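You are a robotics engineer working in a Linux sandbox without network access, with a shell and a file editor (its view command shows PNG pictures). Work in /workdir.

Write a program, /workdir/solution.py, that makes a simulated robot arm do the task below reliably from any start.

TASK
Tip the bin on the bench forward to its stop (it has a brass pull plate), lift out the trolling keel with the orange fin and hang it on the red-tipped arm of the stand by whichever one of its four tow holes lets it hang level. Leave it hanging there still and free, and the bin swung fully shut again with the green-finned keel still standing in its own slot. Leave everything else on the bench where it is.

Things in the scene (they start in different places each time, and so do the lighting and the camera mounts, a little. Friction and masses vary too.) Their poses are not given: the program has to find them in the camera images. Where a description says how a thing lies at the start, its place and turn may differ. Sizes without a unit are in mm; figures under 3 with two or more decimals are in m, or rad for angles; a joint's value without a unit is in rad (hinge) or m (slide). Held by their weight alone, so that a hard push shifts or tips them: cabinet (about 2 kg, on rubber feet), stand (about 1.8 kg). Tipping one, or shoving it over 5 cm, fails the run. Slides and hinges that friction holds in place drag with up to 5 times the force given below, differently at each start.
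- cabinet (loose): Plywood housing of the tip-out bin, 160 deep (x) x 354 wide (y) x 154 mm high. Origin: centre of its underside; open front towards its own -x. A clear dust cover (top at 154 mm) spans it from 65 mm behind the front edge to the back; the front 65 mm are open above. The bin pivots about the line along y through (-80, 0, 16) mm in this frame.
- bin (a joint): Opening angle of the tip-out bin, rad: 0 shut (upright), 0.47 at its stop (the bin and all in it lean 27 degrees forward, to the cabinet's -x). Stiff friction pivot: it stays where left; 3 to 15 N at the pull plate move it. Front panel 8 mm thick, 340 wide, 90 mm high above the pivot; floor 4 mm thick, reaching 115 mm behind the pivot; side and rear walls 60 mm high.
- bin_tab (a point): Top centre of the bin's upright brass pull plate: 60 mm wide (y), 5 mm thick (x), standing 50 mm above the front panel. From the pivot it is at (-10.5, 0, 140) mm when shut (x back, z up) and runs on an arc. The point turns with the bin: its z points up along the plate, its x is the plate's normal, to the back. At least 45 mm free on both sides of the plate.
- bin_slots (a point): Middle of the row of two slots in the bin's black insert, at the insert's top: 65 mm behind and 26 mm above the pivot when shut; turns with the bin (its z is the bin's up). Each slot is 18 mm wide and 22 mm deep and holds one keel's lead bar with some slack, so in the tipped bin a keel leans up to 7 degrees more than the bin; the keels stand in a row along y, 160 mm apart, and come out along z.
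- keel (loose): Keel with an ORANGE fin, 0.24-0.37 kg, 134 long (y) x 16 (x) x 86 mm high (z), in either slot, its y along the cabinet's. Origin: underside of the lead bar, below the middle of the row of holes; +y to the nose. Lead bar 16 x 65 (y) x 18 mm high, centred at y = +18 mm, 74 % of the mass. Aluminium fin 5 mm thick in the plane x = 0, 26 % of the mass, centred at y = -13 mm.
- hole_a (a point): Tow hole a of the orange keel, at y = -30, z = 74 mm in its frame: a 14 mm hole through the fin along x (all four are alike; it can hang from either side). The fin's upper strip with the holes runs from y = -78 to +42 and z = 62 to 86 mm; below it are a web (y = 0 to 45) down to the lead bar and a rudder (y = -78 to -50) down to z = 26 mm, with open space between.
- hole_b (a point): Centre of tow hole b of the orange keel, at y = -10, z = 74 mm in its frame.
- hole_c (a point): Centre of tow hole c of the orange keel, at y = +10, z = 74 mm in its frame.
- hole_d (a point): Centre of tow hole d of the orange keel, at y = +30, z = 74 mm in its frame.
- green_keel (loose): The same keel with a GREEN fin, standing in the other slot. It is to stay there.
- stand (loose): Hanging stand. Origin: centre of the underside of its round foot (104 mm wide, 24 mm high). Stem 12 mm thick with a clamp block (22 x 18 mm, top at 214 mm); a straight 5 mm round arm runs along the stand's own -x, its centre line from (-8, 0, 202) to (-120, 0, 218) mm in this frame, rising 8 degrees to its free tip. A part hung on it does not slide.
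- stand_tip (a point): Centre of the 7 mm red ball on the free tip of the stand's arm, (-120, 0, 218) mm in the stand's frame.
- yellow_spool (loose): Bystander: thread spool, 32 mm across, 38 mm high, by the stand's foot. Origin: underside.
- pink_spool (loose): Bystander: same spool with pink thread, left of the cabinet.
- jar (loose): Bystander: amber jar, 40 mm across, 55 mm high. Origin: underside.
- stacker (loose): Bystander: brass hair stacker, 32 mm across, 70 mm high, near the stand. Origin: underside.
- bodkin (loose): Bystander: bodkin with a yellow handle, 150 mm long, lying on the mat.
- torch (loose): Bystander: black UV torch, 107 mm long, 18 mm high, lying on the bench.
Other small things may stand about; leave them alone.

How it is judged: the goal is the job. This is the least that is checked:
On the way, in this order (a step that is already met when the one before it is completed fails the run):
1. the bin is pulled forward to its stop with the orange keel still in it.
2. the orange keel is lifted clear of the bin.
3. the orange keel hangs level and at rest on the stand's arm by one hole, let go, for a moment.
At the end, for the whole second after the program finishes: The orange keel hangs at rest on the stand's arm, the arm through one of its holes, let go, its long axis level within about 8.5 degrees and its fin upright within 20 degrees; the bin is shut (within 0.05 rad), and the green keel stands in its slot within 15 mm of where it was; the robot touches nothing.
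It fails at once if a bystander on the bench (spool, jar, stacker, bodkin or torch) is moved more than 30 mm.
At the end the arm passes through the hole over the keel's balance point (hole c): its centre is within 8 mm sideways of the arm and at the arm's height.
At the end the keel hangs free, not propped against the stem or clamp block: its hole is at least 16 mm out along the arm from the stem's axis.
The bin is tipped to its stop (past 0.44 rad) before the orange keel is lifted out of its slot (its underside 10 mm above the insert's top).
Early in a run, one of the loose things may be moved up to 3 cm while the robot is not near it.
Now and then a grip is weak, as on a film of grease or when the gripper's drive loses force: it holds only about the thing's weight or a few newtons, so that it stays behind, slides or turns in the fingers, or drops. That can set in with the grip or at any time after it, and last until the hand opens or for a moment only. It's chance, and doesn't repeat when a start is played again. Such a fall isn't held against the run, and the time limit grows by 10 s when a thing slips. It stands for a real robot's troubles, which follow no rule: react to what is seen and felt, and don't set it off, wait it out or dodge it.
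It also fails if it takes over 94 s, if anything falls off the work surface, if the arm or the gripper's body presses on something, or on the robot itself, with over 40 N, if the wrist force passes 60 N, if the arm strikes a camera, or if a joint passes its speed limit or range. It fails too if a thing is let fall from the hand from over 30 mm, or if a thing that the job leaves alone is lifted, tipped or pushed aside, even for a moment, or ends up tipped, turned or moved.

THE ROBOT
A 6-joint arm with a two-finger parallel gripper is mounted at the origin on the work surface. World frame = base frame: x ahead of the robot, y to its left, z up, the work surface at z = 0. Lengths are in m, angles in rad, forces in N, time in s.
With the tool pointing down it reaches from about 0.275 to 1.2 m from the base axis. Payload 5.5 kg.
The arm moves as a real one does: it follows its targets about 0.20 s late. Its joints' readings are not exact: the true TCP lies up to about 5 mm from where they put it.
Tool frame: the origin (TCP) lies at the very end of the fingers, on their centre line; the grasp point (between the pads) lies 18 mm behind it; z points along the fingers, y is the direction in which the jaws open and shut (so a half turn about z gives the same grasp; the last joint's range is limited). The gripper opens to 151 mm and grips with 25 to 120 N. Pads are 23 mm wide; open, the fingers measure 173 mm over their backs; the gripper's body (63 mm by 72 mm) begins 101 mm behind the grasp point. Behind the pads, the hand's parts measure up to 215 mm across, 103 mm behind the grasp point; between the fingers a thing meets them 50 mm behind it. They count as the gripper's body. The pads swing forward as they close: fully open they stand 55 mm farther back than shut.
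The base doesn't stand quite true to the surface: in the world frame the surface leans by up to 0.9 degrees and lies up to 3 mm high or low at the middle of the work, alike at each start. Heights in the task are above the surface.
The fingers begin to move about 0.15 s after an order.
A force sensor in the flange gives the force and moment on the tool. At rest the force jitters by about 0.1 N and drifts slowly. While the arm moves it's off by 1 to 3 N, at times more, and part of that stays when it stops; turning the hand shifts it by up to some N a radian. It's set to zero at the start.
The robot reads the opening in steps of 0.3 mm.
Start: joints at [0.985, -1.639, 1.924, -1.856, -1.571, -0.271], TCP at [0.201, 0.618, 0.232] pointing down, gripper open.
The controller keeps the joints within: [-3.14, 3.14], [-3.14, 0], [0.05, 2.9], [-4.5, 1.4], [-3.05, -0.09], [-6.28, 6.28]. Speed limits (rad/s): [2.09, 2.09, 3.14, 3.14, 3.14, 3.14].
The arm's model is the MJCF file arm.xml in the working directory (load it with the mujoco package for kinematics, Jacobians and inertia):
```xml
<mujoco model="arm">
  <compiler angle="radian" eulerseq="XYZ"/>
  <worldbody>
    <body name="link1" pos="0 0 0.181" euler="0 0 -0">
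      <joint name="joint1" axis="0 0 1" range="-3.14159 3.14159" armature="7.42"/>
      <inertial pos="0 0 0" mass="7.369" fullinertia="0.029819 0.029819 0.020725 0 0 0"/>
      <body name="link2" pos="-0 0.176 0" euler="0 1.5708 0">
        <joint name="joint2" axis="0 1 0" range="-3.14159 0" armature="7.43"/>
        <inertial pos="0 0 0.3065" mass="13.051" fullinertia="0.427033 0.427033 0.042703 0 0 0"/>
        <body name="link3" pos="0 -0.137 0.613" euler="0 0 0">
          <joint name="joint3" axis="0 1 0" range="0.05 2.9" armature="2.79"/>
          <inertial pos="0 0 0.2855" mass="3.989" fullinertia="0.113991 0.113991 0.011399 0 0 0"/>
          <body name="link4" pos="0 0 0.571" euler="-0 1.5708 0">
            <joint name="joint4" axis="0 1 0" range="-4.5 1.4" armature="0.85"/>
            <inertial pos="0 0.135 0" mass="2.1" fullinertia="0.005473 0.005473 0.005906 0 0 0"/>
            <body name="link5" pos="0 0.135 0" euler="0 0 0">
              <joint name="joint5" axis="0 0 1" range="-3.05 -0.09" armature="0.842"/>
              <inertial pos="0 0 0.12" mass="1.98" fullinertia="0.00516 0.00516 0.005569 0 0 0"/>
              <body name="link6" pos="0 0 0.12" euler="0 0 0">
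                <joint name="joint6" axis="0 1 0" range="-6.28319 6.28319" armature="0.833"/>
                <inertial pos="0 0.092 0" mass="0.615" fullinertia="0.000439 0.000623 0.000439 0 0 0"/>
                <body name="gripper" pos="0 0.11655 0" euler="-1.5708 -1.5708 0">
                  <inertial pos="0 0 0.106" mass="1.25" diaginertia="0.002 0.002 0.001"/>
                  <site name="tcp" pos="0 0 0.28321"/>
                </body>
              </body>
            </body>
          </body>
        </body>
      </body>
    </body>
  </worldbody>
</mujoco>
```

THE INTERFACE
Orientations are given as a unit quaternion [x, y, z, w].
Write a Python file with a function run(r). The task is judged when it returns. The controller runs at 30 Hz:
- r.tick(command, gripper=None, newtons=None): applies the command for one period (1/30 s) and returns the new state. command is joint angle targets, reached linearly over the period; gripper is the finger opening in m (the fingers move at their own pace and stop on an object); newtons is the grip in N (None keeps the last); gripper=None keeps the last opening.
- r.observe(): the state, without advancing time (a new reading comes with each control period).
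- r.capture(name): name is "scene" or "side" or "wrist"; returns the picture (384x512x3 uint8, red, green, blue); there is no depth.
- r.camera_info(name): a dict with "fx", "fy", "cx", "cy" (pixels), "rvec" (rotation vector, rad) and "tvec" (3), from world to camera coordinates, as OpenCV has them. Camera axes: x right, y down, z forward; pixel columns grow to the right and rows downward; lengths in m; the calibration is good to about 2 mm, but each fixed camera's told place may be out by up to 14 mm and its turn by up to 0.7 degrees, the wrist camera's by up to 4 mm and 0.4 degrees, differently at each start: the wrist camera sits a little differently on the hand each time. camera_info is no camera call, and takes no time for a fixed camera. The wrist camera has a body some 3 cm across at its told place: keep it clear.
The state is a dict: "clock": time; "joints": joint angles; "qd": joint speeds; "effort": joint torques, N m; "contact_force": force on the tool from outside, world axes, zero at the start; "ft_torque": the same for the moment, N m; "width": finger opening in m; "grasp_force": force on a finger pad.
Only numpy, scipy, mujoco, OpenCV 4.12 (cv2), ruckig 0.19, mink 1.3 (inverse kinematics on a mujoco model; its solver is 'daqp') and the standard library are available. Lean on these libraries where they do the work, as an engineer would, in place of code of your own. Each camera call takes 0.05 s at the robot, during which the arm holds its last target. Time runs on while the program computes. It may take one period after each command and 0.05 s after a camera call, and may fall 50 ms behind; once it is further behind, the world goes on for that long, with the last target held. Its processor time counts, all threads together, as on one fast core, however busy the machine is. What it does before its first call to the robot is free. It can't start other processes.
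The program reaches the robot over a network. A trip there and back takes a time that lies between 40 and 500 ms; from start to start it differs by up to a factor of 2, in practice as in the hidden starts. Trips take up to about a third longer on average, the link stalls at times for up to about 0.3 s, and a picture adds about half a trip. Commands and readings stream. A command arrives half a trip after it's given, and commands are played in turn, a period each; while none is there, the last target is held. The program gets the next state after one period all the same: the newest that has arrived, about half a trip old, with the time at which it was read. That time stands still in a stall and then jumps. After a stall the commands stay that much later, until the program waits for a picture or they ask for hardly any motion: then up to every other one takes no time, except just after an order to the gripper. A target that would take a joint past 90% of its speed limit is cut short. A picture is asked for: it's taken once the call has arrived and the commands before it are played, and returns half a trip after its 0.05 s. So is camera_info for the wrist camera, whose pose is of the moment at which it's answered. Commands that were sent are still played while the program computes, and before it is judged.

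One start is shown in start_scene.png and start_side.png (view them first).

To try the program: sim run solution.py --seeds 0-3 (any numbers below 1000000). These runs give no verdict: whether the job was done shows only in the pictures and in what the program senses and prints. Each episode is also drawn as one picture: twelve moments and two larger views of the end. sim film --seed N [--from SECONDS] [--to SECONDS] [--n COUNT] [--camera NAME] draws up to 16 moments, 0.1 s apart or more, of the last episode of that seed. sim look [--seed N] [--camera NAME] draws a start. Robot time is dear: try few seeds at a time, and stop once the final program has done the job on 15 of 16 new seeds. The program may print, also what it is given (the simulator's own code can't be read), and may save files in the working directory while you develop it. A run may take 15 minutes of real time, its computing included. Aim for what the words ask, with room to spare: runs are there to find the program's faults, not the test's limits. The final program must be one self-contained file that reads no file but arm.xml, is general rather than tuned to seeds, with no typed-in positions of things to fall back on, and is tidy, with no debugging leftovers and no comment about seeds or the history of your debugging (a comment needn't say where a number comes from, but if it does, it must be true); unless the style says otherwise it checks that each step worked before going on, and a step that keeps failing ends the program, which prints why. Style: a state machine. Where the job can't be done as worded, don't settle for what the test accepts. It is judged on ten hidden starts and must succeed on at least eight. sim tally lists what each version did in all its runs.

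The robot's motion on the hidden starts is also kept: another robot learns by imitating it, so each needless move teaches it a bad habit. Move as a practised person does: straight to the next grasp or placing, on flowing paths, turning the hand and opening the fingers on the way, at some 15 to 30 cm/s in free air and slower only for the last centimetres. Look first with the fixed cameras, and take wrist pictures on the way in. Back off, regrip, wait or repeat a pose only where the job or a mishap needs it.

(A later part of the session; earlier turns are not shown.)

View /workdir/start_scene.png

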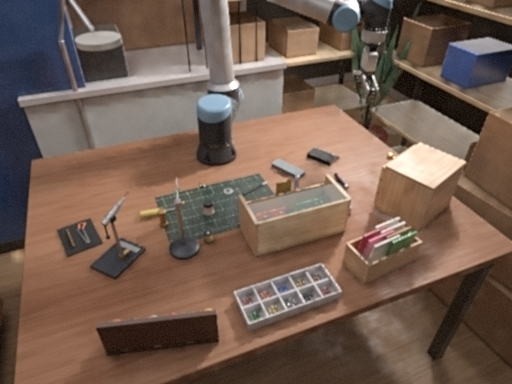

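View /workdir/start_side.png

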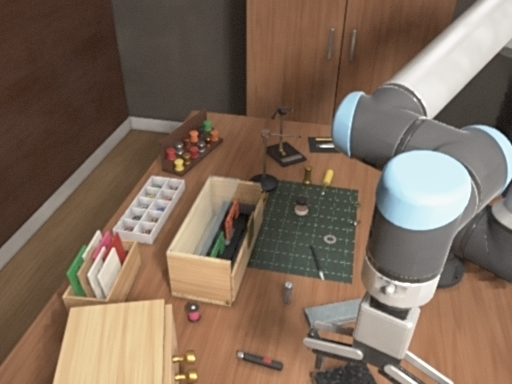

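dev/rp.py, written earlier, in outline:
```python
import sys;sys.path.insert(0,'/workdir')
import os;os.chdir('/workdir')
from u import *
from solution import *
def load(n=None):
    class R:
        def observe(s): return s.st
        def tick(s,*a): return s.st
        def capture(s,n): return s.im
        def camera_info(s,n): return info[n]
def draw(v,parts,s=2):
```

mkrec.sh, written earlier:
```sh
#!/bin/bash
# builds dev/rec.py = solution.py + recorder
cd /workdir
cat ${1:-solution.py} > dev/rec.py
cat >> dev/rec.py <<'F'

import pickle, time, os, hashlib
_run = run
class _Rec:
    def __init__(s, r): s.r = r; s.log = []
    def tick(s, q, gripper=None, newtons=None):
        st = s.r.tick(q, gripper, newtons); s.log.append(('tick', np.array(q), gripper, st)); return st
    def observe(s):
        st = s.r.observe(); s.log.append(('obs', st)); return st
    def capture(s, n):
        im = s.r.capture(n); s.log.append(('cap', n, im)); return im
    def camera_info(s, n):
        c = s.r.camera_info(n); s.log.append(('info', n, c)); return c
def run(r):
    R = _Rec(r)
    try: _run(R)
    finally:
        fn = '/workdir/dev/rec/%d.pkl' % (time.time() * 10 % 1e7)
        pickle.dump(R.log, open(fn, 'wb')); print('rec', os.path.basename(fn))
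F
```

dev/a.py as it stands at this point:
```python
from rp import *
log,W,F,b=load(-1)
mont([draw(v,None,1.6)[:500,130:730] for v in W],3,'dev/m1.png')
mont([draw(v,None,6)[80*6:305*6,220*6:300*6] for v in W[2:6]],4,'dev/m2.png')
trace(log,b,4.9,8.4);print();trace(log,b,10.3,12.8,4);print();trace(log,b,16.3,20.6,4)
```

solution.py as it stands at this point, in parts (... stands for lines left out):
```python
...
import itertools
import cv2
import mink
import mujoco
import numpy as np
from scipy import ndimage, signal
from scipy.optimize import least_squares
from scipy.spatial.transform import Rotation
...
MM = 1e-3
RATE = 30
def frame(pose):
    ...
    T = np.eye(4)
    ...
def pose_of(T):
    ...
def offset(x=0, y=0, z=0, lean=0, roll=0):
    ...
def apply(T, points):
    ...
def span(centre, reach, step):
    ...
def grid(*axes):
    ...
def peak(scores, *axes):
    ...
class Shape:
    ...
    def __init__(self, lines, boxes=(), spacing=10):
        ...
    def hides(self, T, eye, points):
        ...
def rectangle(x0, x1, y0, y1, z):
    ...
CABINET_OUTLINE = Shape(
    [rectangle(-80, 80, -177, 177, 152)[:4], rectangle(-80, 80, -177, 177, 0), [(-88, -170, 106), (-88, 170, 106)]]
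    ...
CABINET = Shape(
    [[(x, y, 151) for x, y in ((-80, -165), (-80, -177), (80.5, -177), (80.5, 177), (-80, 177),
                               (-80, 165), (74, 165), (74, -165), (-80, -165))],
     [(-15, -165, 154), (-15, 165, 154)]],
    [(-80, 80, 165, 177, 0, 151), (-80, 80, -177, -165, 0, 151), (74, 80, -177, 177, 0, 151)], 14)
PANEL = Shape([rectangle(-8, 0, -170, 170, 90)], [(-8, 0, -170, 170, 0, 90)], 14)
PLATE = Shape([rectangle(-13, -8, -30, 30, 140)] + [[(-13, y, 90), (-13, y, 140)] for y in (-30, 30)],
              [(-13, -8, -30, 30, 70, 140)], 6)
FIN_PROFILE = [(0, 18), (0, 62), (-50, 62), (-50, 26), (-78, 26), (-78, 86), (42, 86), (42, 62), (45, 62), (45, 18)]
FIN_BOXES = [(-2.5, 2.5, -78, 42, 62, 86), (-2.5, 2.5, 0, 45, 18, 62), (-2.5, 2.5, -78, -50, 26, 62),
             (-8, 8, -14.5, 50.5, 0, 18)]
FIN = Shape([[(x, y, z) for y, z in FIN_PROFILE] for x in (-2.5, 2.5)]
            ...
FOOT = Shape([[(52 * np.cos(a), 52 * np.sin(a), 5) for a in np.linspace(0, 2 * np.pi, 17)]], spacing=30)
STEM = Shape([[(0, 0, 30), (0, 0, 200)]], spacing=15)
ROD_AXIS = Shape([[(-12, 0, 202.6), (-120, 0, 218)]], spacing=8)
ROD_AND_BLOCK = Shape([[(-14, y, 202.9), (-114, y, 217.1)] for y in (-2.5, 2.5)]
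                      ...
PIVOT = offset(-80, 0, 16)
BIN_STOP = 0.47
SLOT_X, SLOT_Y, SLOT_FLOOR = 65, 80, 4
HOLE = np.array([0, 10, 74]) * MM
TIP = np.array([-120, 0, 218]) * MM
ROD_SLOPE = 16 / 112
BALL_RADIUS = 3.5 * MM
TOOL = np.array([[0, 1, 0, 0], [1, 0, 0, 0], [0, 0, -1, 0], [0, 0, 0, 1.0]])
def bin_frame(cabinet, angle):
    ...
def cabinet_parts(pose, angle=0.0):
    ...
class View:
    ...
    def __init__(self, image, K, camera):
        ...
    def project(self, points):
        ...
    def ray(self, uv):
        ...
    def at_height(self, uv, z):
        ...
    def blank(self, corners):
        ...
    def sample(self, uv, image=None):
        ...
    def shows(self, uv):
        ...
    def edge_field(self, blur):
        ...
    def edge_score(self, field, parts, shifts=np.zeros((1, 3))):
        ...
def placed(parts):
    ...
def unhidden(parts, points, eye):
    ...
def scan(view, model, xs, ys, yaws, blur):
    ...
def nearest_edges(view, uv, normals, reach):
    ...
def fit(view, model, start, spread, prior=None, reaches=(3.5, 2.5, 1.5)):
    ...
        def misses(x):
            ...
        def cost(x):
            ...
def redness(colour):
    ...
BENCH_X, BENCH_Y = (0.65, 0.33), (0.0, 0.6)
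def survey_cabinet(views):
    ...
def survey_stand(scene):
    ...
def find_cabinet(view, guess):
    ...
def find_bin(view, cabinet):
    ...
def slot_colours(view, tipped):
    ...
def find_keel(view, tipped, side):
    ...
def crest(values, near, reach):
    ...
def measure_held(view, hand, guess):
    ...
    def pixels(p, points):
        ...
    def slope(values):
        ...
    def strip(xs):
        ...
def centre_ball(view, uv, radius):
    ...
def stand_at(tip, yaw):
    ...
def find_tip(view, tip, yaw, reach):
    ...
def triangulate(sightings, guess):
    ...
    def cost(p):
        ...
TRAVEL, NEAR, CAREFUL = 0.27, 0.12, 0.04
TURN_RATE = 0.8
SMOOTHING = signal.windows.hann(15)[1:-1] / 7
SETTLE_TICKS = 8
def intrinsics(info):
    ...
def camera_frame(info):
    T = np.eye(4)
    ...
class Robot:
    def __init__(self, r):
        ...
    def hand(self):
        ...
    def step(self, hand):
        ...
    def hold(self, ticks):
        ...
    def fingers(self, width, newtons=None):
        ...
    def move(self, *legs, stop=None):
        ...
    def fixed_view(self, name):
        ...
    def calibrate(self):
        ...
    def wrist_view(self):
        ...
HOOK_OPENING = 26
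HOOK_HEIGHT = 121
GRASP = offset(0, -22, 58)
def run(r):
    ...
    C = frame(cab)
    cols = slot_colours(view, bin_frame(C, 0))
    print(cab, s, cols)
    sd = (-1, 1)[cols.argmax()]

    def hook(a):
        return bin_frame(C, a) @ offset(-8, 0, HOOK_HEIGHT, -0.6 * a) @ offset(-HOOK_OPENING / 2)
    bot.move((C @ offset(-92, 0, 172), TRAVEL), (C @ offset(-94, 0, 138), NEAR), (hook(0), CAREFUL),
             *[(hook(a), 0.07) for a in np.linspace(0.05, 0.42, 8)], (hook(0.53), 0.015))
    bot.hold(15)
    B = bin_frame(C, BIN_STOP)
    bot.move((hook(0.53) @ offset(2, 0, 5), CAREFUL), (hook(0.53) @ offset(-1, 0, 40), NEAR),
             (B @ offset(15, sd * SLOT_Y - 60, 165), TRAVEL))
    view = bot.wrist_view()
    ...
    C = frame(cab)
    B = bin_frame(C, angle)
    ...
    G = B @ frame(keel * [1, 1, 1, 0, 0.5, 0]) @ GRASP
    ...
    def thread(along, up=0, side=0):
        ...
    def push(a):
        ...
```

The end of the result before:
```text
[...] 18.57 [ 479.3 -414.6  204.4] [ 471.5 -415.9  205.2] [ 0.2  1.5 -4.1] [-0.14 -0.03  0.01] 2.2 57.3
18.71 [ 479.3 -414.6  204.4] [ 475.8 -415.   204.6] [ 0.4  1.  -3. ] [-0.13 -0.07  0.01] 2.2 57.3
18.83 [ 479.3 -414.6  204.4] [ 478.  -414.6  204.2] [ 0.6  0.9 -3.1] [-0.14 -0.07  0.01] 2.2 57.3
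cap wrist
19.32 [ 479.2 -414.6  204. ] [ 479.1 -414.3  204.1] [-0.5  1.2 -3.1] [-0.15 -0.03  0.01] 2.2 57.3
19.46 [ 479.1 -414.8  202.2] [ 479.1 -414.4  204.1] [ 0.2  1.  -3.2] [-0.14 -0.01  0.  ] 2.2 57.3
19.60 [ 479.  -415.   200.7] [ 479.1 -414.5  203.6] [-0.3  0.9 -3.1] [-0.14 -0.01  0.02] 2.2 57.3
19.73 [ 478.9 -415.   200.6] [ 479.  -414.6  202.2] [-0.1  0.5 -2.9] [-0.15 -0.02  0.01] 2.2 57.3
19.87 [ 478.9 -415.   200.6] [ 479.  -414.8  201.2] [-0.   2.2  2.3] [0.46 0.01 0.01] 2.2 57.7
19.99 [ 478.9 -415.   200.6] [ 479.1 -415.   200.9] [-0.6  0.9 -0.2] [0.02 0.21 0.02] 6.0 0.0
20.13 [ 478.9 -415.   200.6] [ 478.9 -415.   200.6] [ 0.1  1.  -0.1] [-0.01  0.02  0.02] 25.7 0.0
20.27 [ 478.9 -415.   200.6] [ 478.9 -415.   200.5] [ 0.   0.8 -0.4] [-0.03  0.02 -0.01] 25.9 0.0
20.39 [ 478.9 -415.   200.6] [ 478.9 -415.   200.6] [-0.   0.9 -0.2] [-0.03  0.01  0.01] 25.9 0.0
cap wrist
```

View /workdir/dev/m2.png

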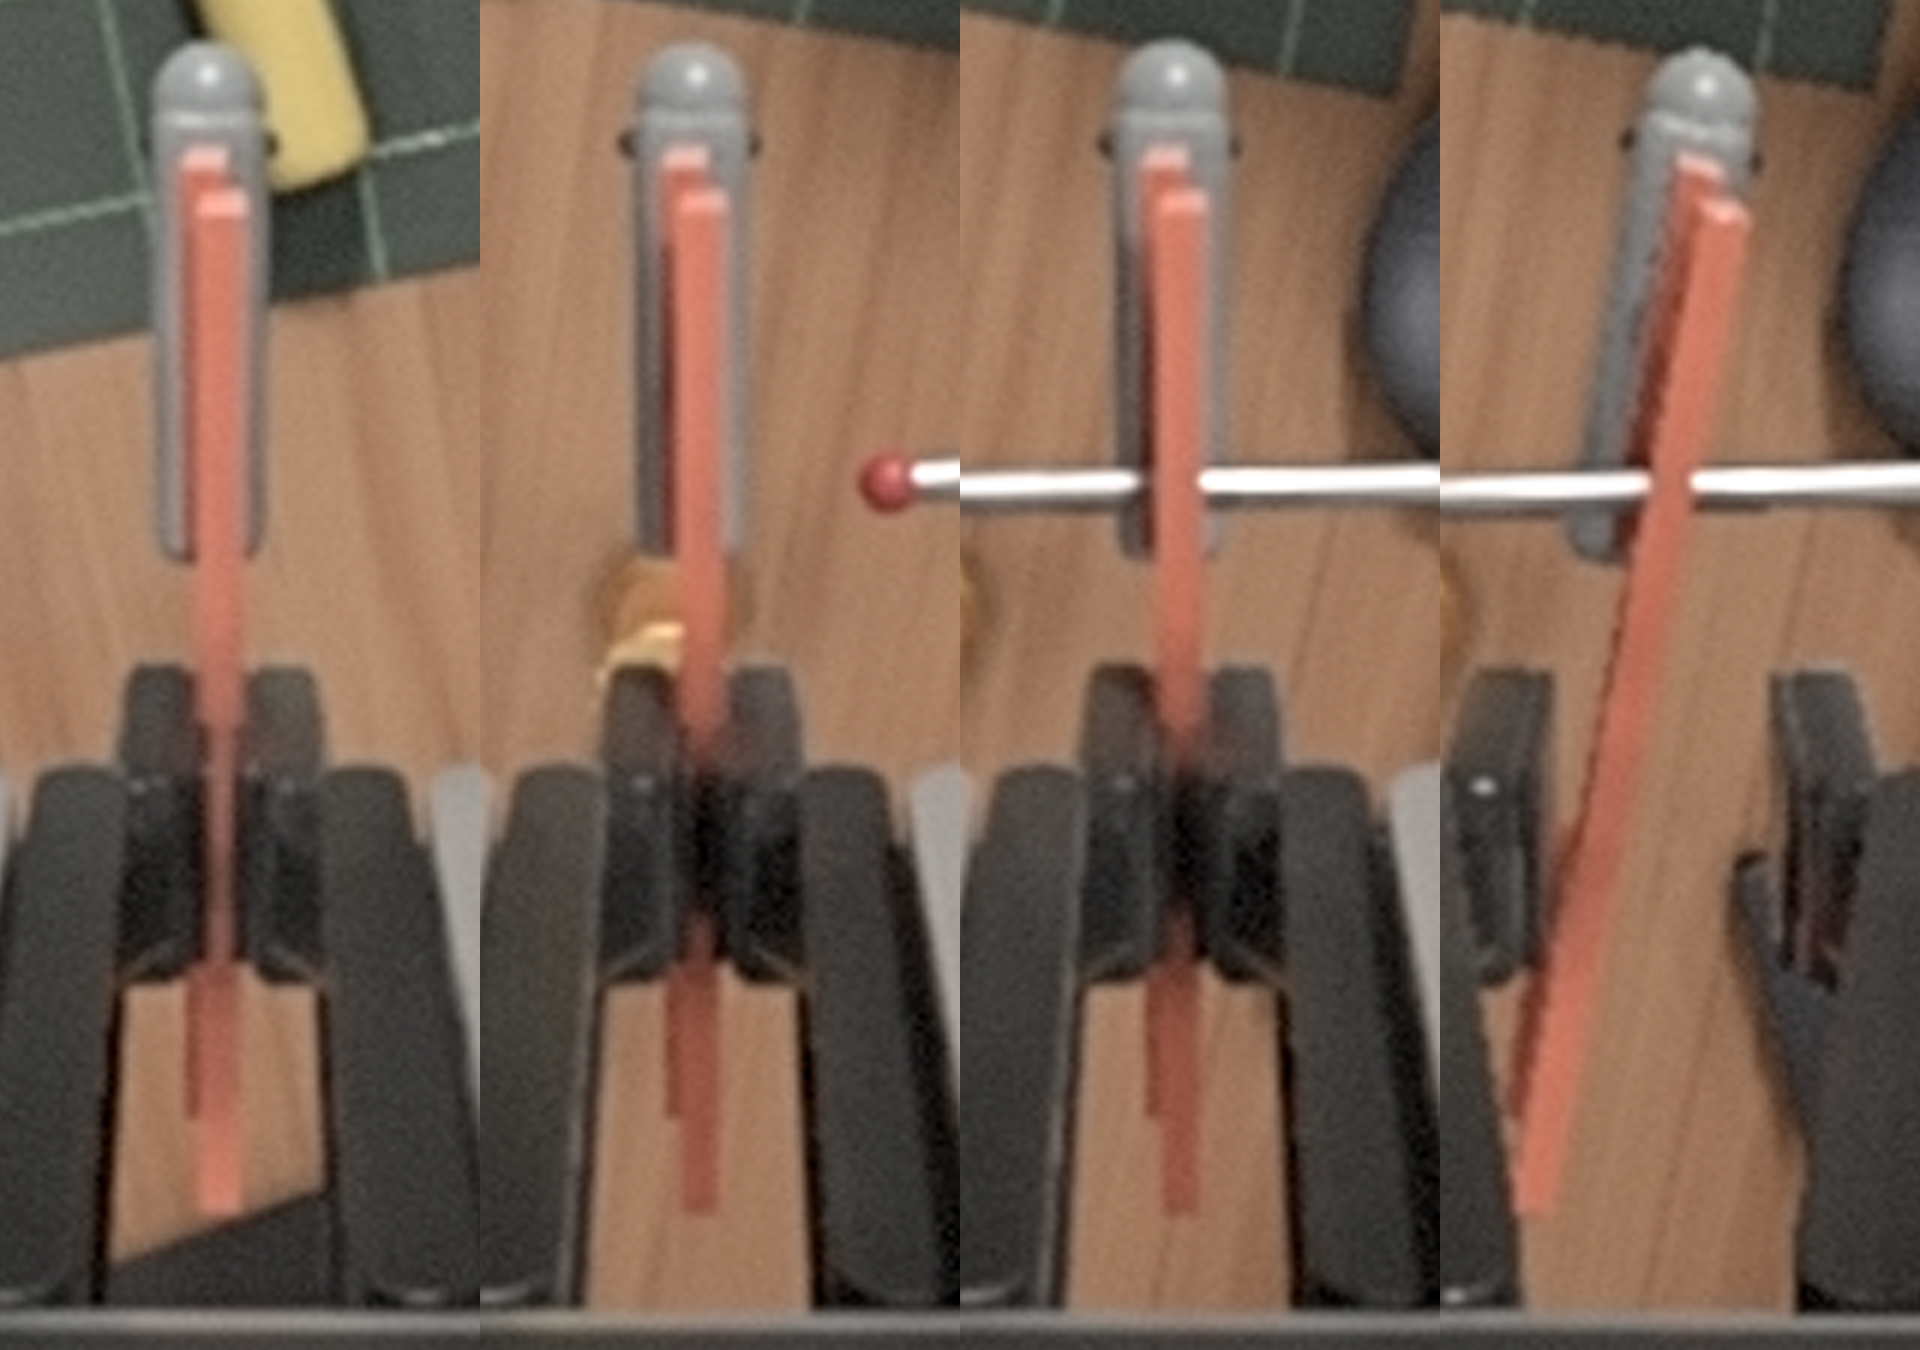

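```bash
cd /workdir; python - <<'E'
s=open('solution.py').read()
a=s.index("    bot.move((C @ offset(-92, 0, 172)")
s=s[:a]+'''    bot.move((C @ offset(-92, 0, 172), TRAVEL), (C @ offset(-94, 0, 138), NEAR), (hook(-0.03), CAREFUL))
    last=0
    print(find_bin(bot.wrist_view(),cab))
    for A in (.2,.42,.46,.485,.51):
        bot.move(*[(hook(a), 0.07) for a in np.linspace(last, A, 4)[1:]]);last=A
        v=bot.wrist_view();print(A,find_bin(v,cab),bot.state['contact_force'],(np.linalg.inv(C)@bot.hand())[:3,3]-(np.linalg.inv(C)@bot.target)[:3,3])
    bot.move((hook(.51)@offset(6,0,5),CAREFUL));print(find_bin(bot.wrist_view(),cab),bot.state['contact_force'])
    bot.move((hook(.51)@offset(-2,0,40),NEAR),(frame(cab) @ offset(-125, -10, 245), TRAVEL));print(find_bin(bot.wrist_view(),cab))
'''
open('dev/tip.py','w').write(s)
E
dev/mkrec.sh dev/tip.py; sim run dev/rec.py --seeds 2; cat > dev/a.py <<'E'
from rp import *
log,W,F,b=load(-1)
mont([draw(v,None,1.3)[:430,150:660] for v in W],3,'dev/m1.png')
E
python dev/a.py
```

View /workdir/dev/m1.png

```text
seed 2: ran (15.27 s, 0.22 s of it while the program computed)
  peaks (forces smoothed over 0.04 s; joint_speed as a share of its limit): {'wrist_N': 18.04, 'joint_speed': 0.31}
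  printed:
    [ 0.575  0.045  0.    -0.15   0.     0.   ] 1.0990477 [ 0.563 -0.345  0.    -0.2    0.     0.   ] 1.423151 [0.0001 0.0804 0.2239]
    [ 0.5629  0.0313  0.0003 -0.1581  0.0051 -0.0051] 0.9565217391304348 [ 0.2233 -0.1755]
    (array([ 0.5606,  0.0254,  0.0014, -0.1593,  0.0081, -0.0076]), np.float64(-0.011677466238475993), np.float64(0.9278350515463918))
    0.2 (array([ 0.551 ,  0.0347,  0.0002, -0.1599, -0.007 , -0.0034]), np.float64(0.08686662826816507), np.float64(0.8775510204081632)) [10.9804  0.0199 13.1913] [ 0.0025 -0.0002  0.0023]
    0.42 (array([ 0.5506,  0.0337,  0.0009, -0.1636,  0.002 , -0.0087]), np.float64(0.29024928085831664), np.float64(0.8764044943820225)) [ 8.761  -0.8862 15.0623] [ 0.0025 -0.0003  0.0025]
    0.46 (array([ 0.5504,  0.0347,  0.0014, -0.1603, -0.0065, -0.0045]), np.float64(0.3417695832471156), np.float64(0.8444444444444444)) [ 8.0641 -0.7374 15.6628] [ 0.0024 -0.0003  0.0026]
    0.485 (array([ 0.5504,  0.0336,  0.0006, -0.1623, -0.0046, -0.0089]), np.float64(0.3652752641734322), np.float64(0.9021739130434783)) [ 7.2366 -1.0029 15.8617] [ 0.0024 -0.0003  0.0026]
    0.51 (array([ 0.5501,  0.0341,  0.0013, -0.1617, -0.0054, -0.0073]), np.float64(0.39114808855428346), np.float64(0.8571428571428571)) [ 6.5756 -0.4464 16.4243] [ 0.0023 -0.0003  0.0026]
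    (array([ 0.5512,  0.034 ,  0.0017, -0.1614, -0.003 , -0.005 ]), np.float64(0.3927398937488999), np.float64(0.7653061224489796)) [0.0232 0.0479 0.1414]
    (array([ 0.5512,  0.0339,  0.0014, -0.1614,  0.001 , -0.0079]), np.float64(0.3835747916270519), np.float64(0.9290780141843972))
    rec 2188299.pkl
seed 2 drawn, picture: /workdir/pics/film_5_2.png
1 run
```

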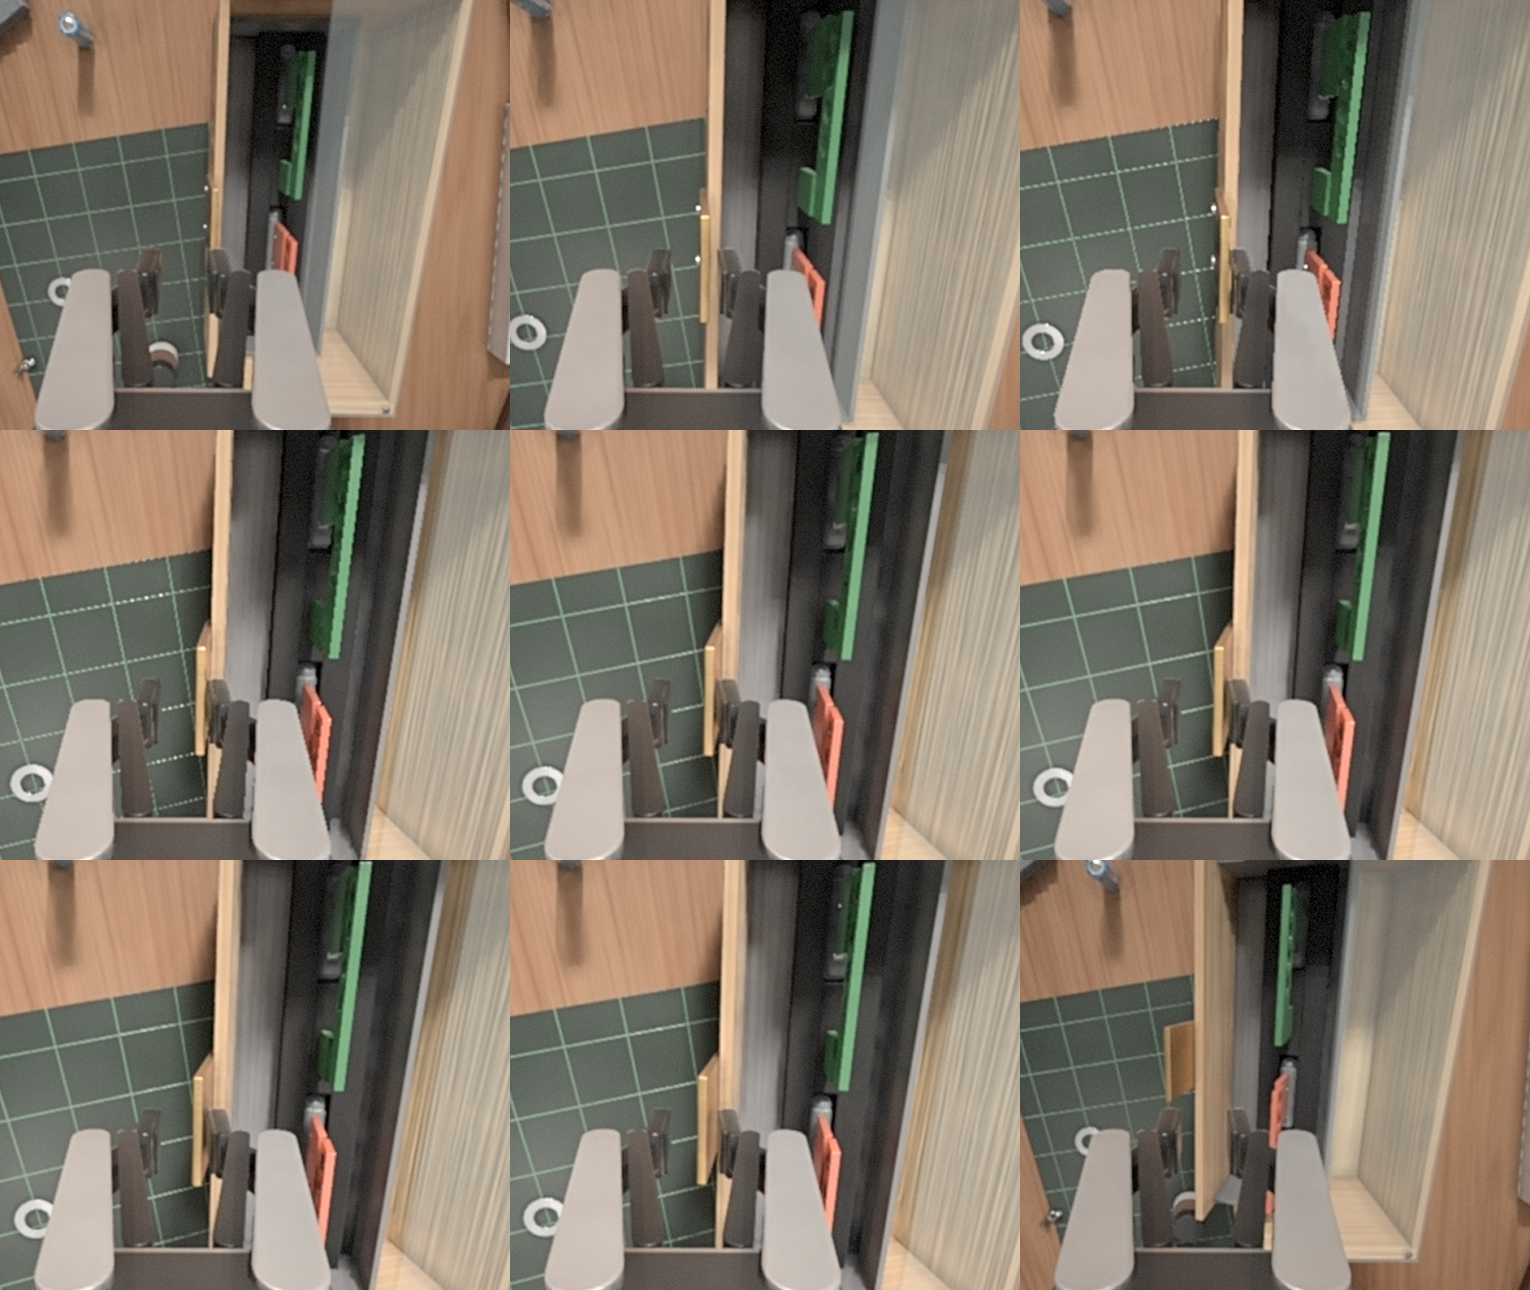

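```bash
cd /workdir; cat > dev/t8.py <<'E'
from rp import *
L=pickle.load(open('dev/looks.pkl','rb'))
def arm_score(view,x,y,yaws):
    shifts=grid(span(x,.024,.003),span(y,.024,.003),[0]).reshape(-1,3)
    post=view.edge_score(view.edge_field(1.0),[(FOOT,np.eye(4)),(STEM,np.eye(4))],shifts) if 0 else view.edge_score(view.edge_field(1.0),[(FOOT,frame([x,y])),(STEM,frame([x,y]))],shifts-[x,y,0])
    blue=cv2.GaussianBlur(view.image[...,2],None,.5);out=[]
    for yaw in yaws:
        uv=view.project(apply(frame([0,0,0,yaw]),ROD_AXIS.points)+shifts[:,None])
        n=(uv[0,-1]-uv[0,0])[::-1]*[1,-1];n*=2.5/np.linalg.norm(n)
        ridge=view.sample(uv,blue)-np.maximum(view.sample(uv+n,blue),view.sample(uv-n,blue))
        out.append(np.tanh(ridge/20).mean(1)+3*post)
    out=np.array(out);return out.max(1),shifts[out.argmax(1)]
ims=[]
for s in L:
    V=[View(a,intrinsics(c),camera_frame(c)) for a,c in L[s]]
    st,_=survey_stand(V[0]);yaws=span(0,.6,.03);A=[arm_score(v,st[0],st[1],yaws) for v in V];k=(A[0][0]+A[1][0]).argmax()
    print(s,st[3].round(2),[yaws[a[0].argmax()].round(2).item() for a in A],yaws[k].round(2))
    for v,a in zip(V,A):
        T=frame([*a[1][k],yaws[k]]);u=v.project(apply(T,[-.06,0,.2])).astype(int);im=draw(v,None,4)
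        for P in (TIP,[0,0,.202]): cv2.circle(im,tuple(((v.project(apply(T,P))+.5)*4).astype(int).tolist()),7,(255,0,0),1)
        ims.append(im[(u[1]-28)*4:(u[1]+28)*4,(u[0]-29)*4:(u[0]+29)*4])
mont(ims,8,'dev/m1.png')
E
python dev/t8.py
cat > dev/t9.py <<'E'
from rp import *
for n,idx,g in ((2183930,(3,4),[.018,-.065,0]),(2187095,(2,3,4),[.0223,-.0645,0])):
  log,W,F,b=load(str(n))
  for i in idx:
    v=W[i];px=lambda P:v.project(apply(v.hand@frame([0,g[0],g[1],0,0,g[2]]),np.array(P)*MM))
    print(px([(0,58,9),(0,45,18),(0,45,62),(0,42,62),(0,42,86),(0,-14.5,18),(0,-78,86)])[:,1].round(1))
    for xs,P in (([-1,0,1],[(56,9),(45,40)]),([-5,5,-6,6],[(-14.5,18)]),([-1,0,1],[(-78,86)])):
      for y,z in P:
        c=px([(x,y,z) for x in xs]);rows=np.arange(round(c[0,1])-7,round(c[0,1])+13,.25)
        pr=v.sample(np.array([np.c_[np.full_like(rows,u),rows] for u in c[:,0]])).mean(0)
        sl=np.linalg.norm(ndimage.gaussian_filter1d(pr,2.5,axis=0,order=1,mode='nearest'),axis=1)*4
        k=signal.find_peaks(sl,height=4)[0];print('    ',(y,z),[(float(rows[j]),int(sl[j])) for j in k])
E
python dev/t9.py
```

View /workdir/dev/m1.png

```text
1 -0.36 [-0.33, -0.36] -0.33
2 -0.16 [0.3, 0.03] -0.06
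3 -0.2 [-0.18, -0.18] -0.18
4 -0.12 [-0.18, -0.3] -0.18
5 -0.04 [-0.03, 0.03] 0.03
6 -0.32 [-0.33, -0.15] -0.3
7 0.16 [0.18, 0.06] 0.18
8 -0.16 [-0.15, -0.15] -0.15
9 -0.08 [-0.15, -0.24] -0.18
10 0.12 [0.09, 0.21] 0.12
11 0.08 [0.0, -0.12] 0.0
12 -0.04 [-0.09, -0.18] -0.09
13 -0.08 [-0.18, -0.3] -0.18
14 0.12 [0.12, 0.06] 0.12
15 -0.28 [-0.24, -0.27] -0.24
16 0.08 [0.0, 0.03] 0.0
17 0.0 [-0.06, -0.12] -0.06
18 0.16 [0.03, -0.06] 0.03
19 -0.12 [-0.09, -0.15] -0.12
20 0.16 [0.12, 0.15] 0.12
21 0.04 [0.03, -0.03] 0.0
22 -0.08 [-0.09, -0.15] -0.12
23 0.12 [0.09, 0.18] 0.09
24 -0.28 [-0.3, -0.42] -0.36
[ 92.9 109.5 113.6 118.  121.5 178.6 286.1]
     (56, 9) [(92.0, 43), (96.75, 21), (100.25, 28), (104.25, 6), (106.5, 6)]
     (45, 40) [(104.5, 4), (106.5, 6), (109.25, 20), (113.5, 8), (117.0, 12), (120.25, 21)]
     (-14.5, 18) [(174.25, 6), (177.75, 20), (189.75, 39)]
     (-78, 86) [(286.0, 15), (297.5, 26)]
[ 92.9 109.5 113.6 118.  121.5 178.6 286.1]
     (56, 9) [(92.0, 42), (97.0, 21), (100.5, 28), (104.25, 6), (106.75, 4)]
     (45, 40) [(104.5, 6), (106.75, 4), (109.5, 18), (113.0, 6), (117.0, 10), (120.25, 17)]
     (-14.5, 18) [(174.75, 7), (177.75, 11), (189.75, 22)]
     (-78, 86) [(283.0, 6), (286.5, 70), (296.5, 38)]
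[ 87.6 104.2 107.4 111.8 114.6 174.1 281.5]
     (56, 9) [(84.25, 12), (86.75, 36), (90.5, 14), (93.5, 20), (98.25, 20), (100.75, 22)]
     (45, 40) [(100.75, 22), (104.0, 30), (107.75, 32), (111.5, 35), (115.5, 38)]
     (-14.5, 18) [(170.75, 6), (173.5, 21)]
     (-78, 86) [(278.75, 4), (282.5, 49)]
[ 87.6 104.2 107.4 111.8 114.6 174.1 281.5]
     (56, 9) [(86.75, 30), (90.5, 25), (93.5, 31), (98.5, 15), (100.75, 15)]
     (45, 40) [(100.75, 15), (104.0, 28), (107.5, 35), (111.5, 31), (114.75, 24)]
     (-14.5, 18) [(172.75, 17), (174.75, 4), (183.5, 32), (185.75, 14)]
     (-78, 86) [(279.0, 4), (282.0, 18)]
[ 87.6 104.2 107.4 111.8 114.6 174.1 281.5]
     (56, 9) [(86.5, 75), (90.5, 22), (93.75, 32), (98.25, 18), (101.0, 17)]
     (45, 40) [(101.0, 17), (104.0, 27), (107.5, 34), (111.25, 32), (114.75, 26)]
     (-14.5, 18) [(173.25, 18)]
     (-78, 86) [(282.0, 16)]
```

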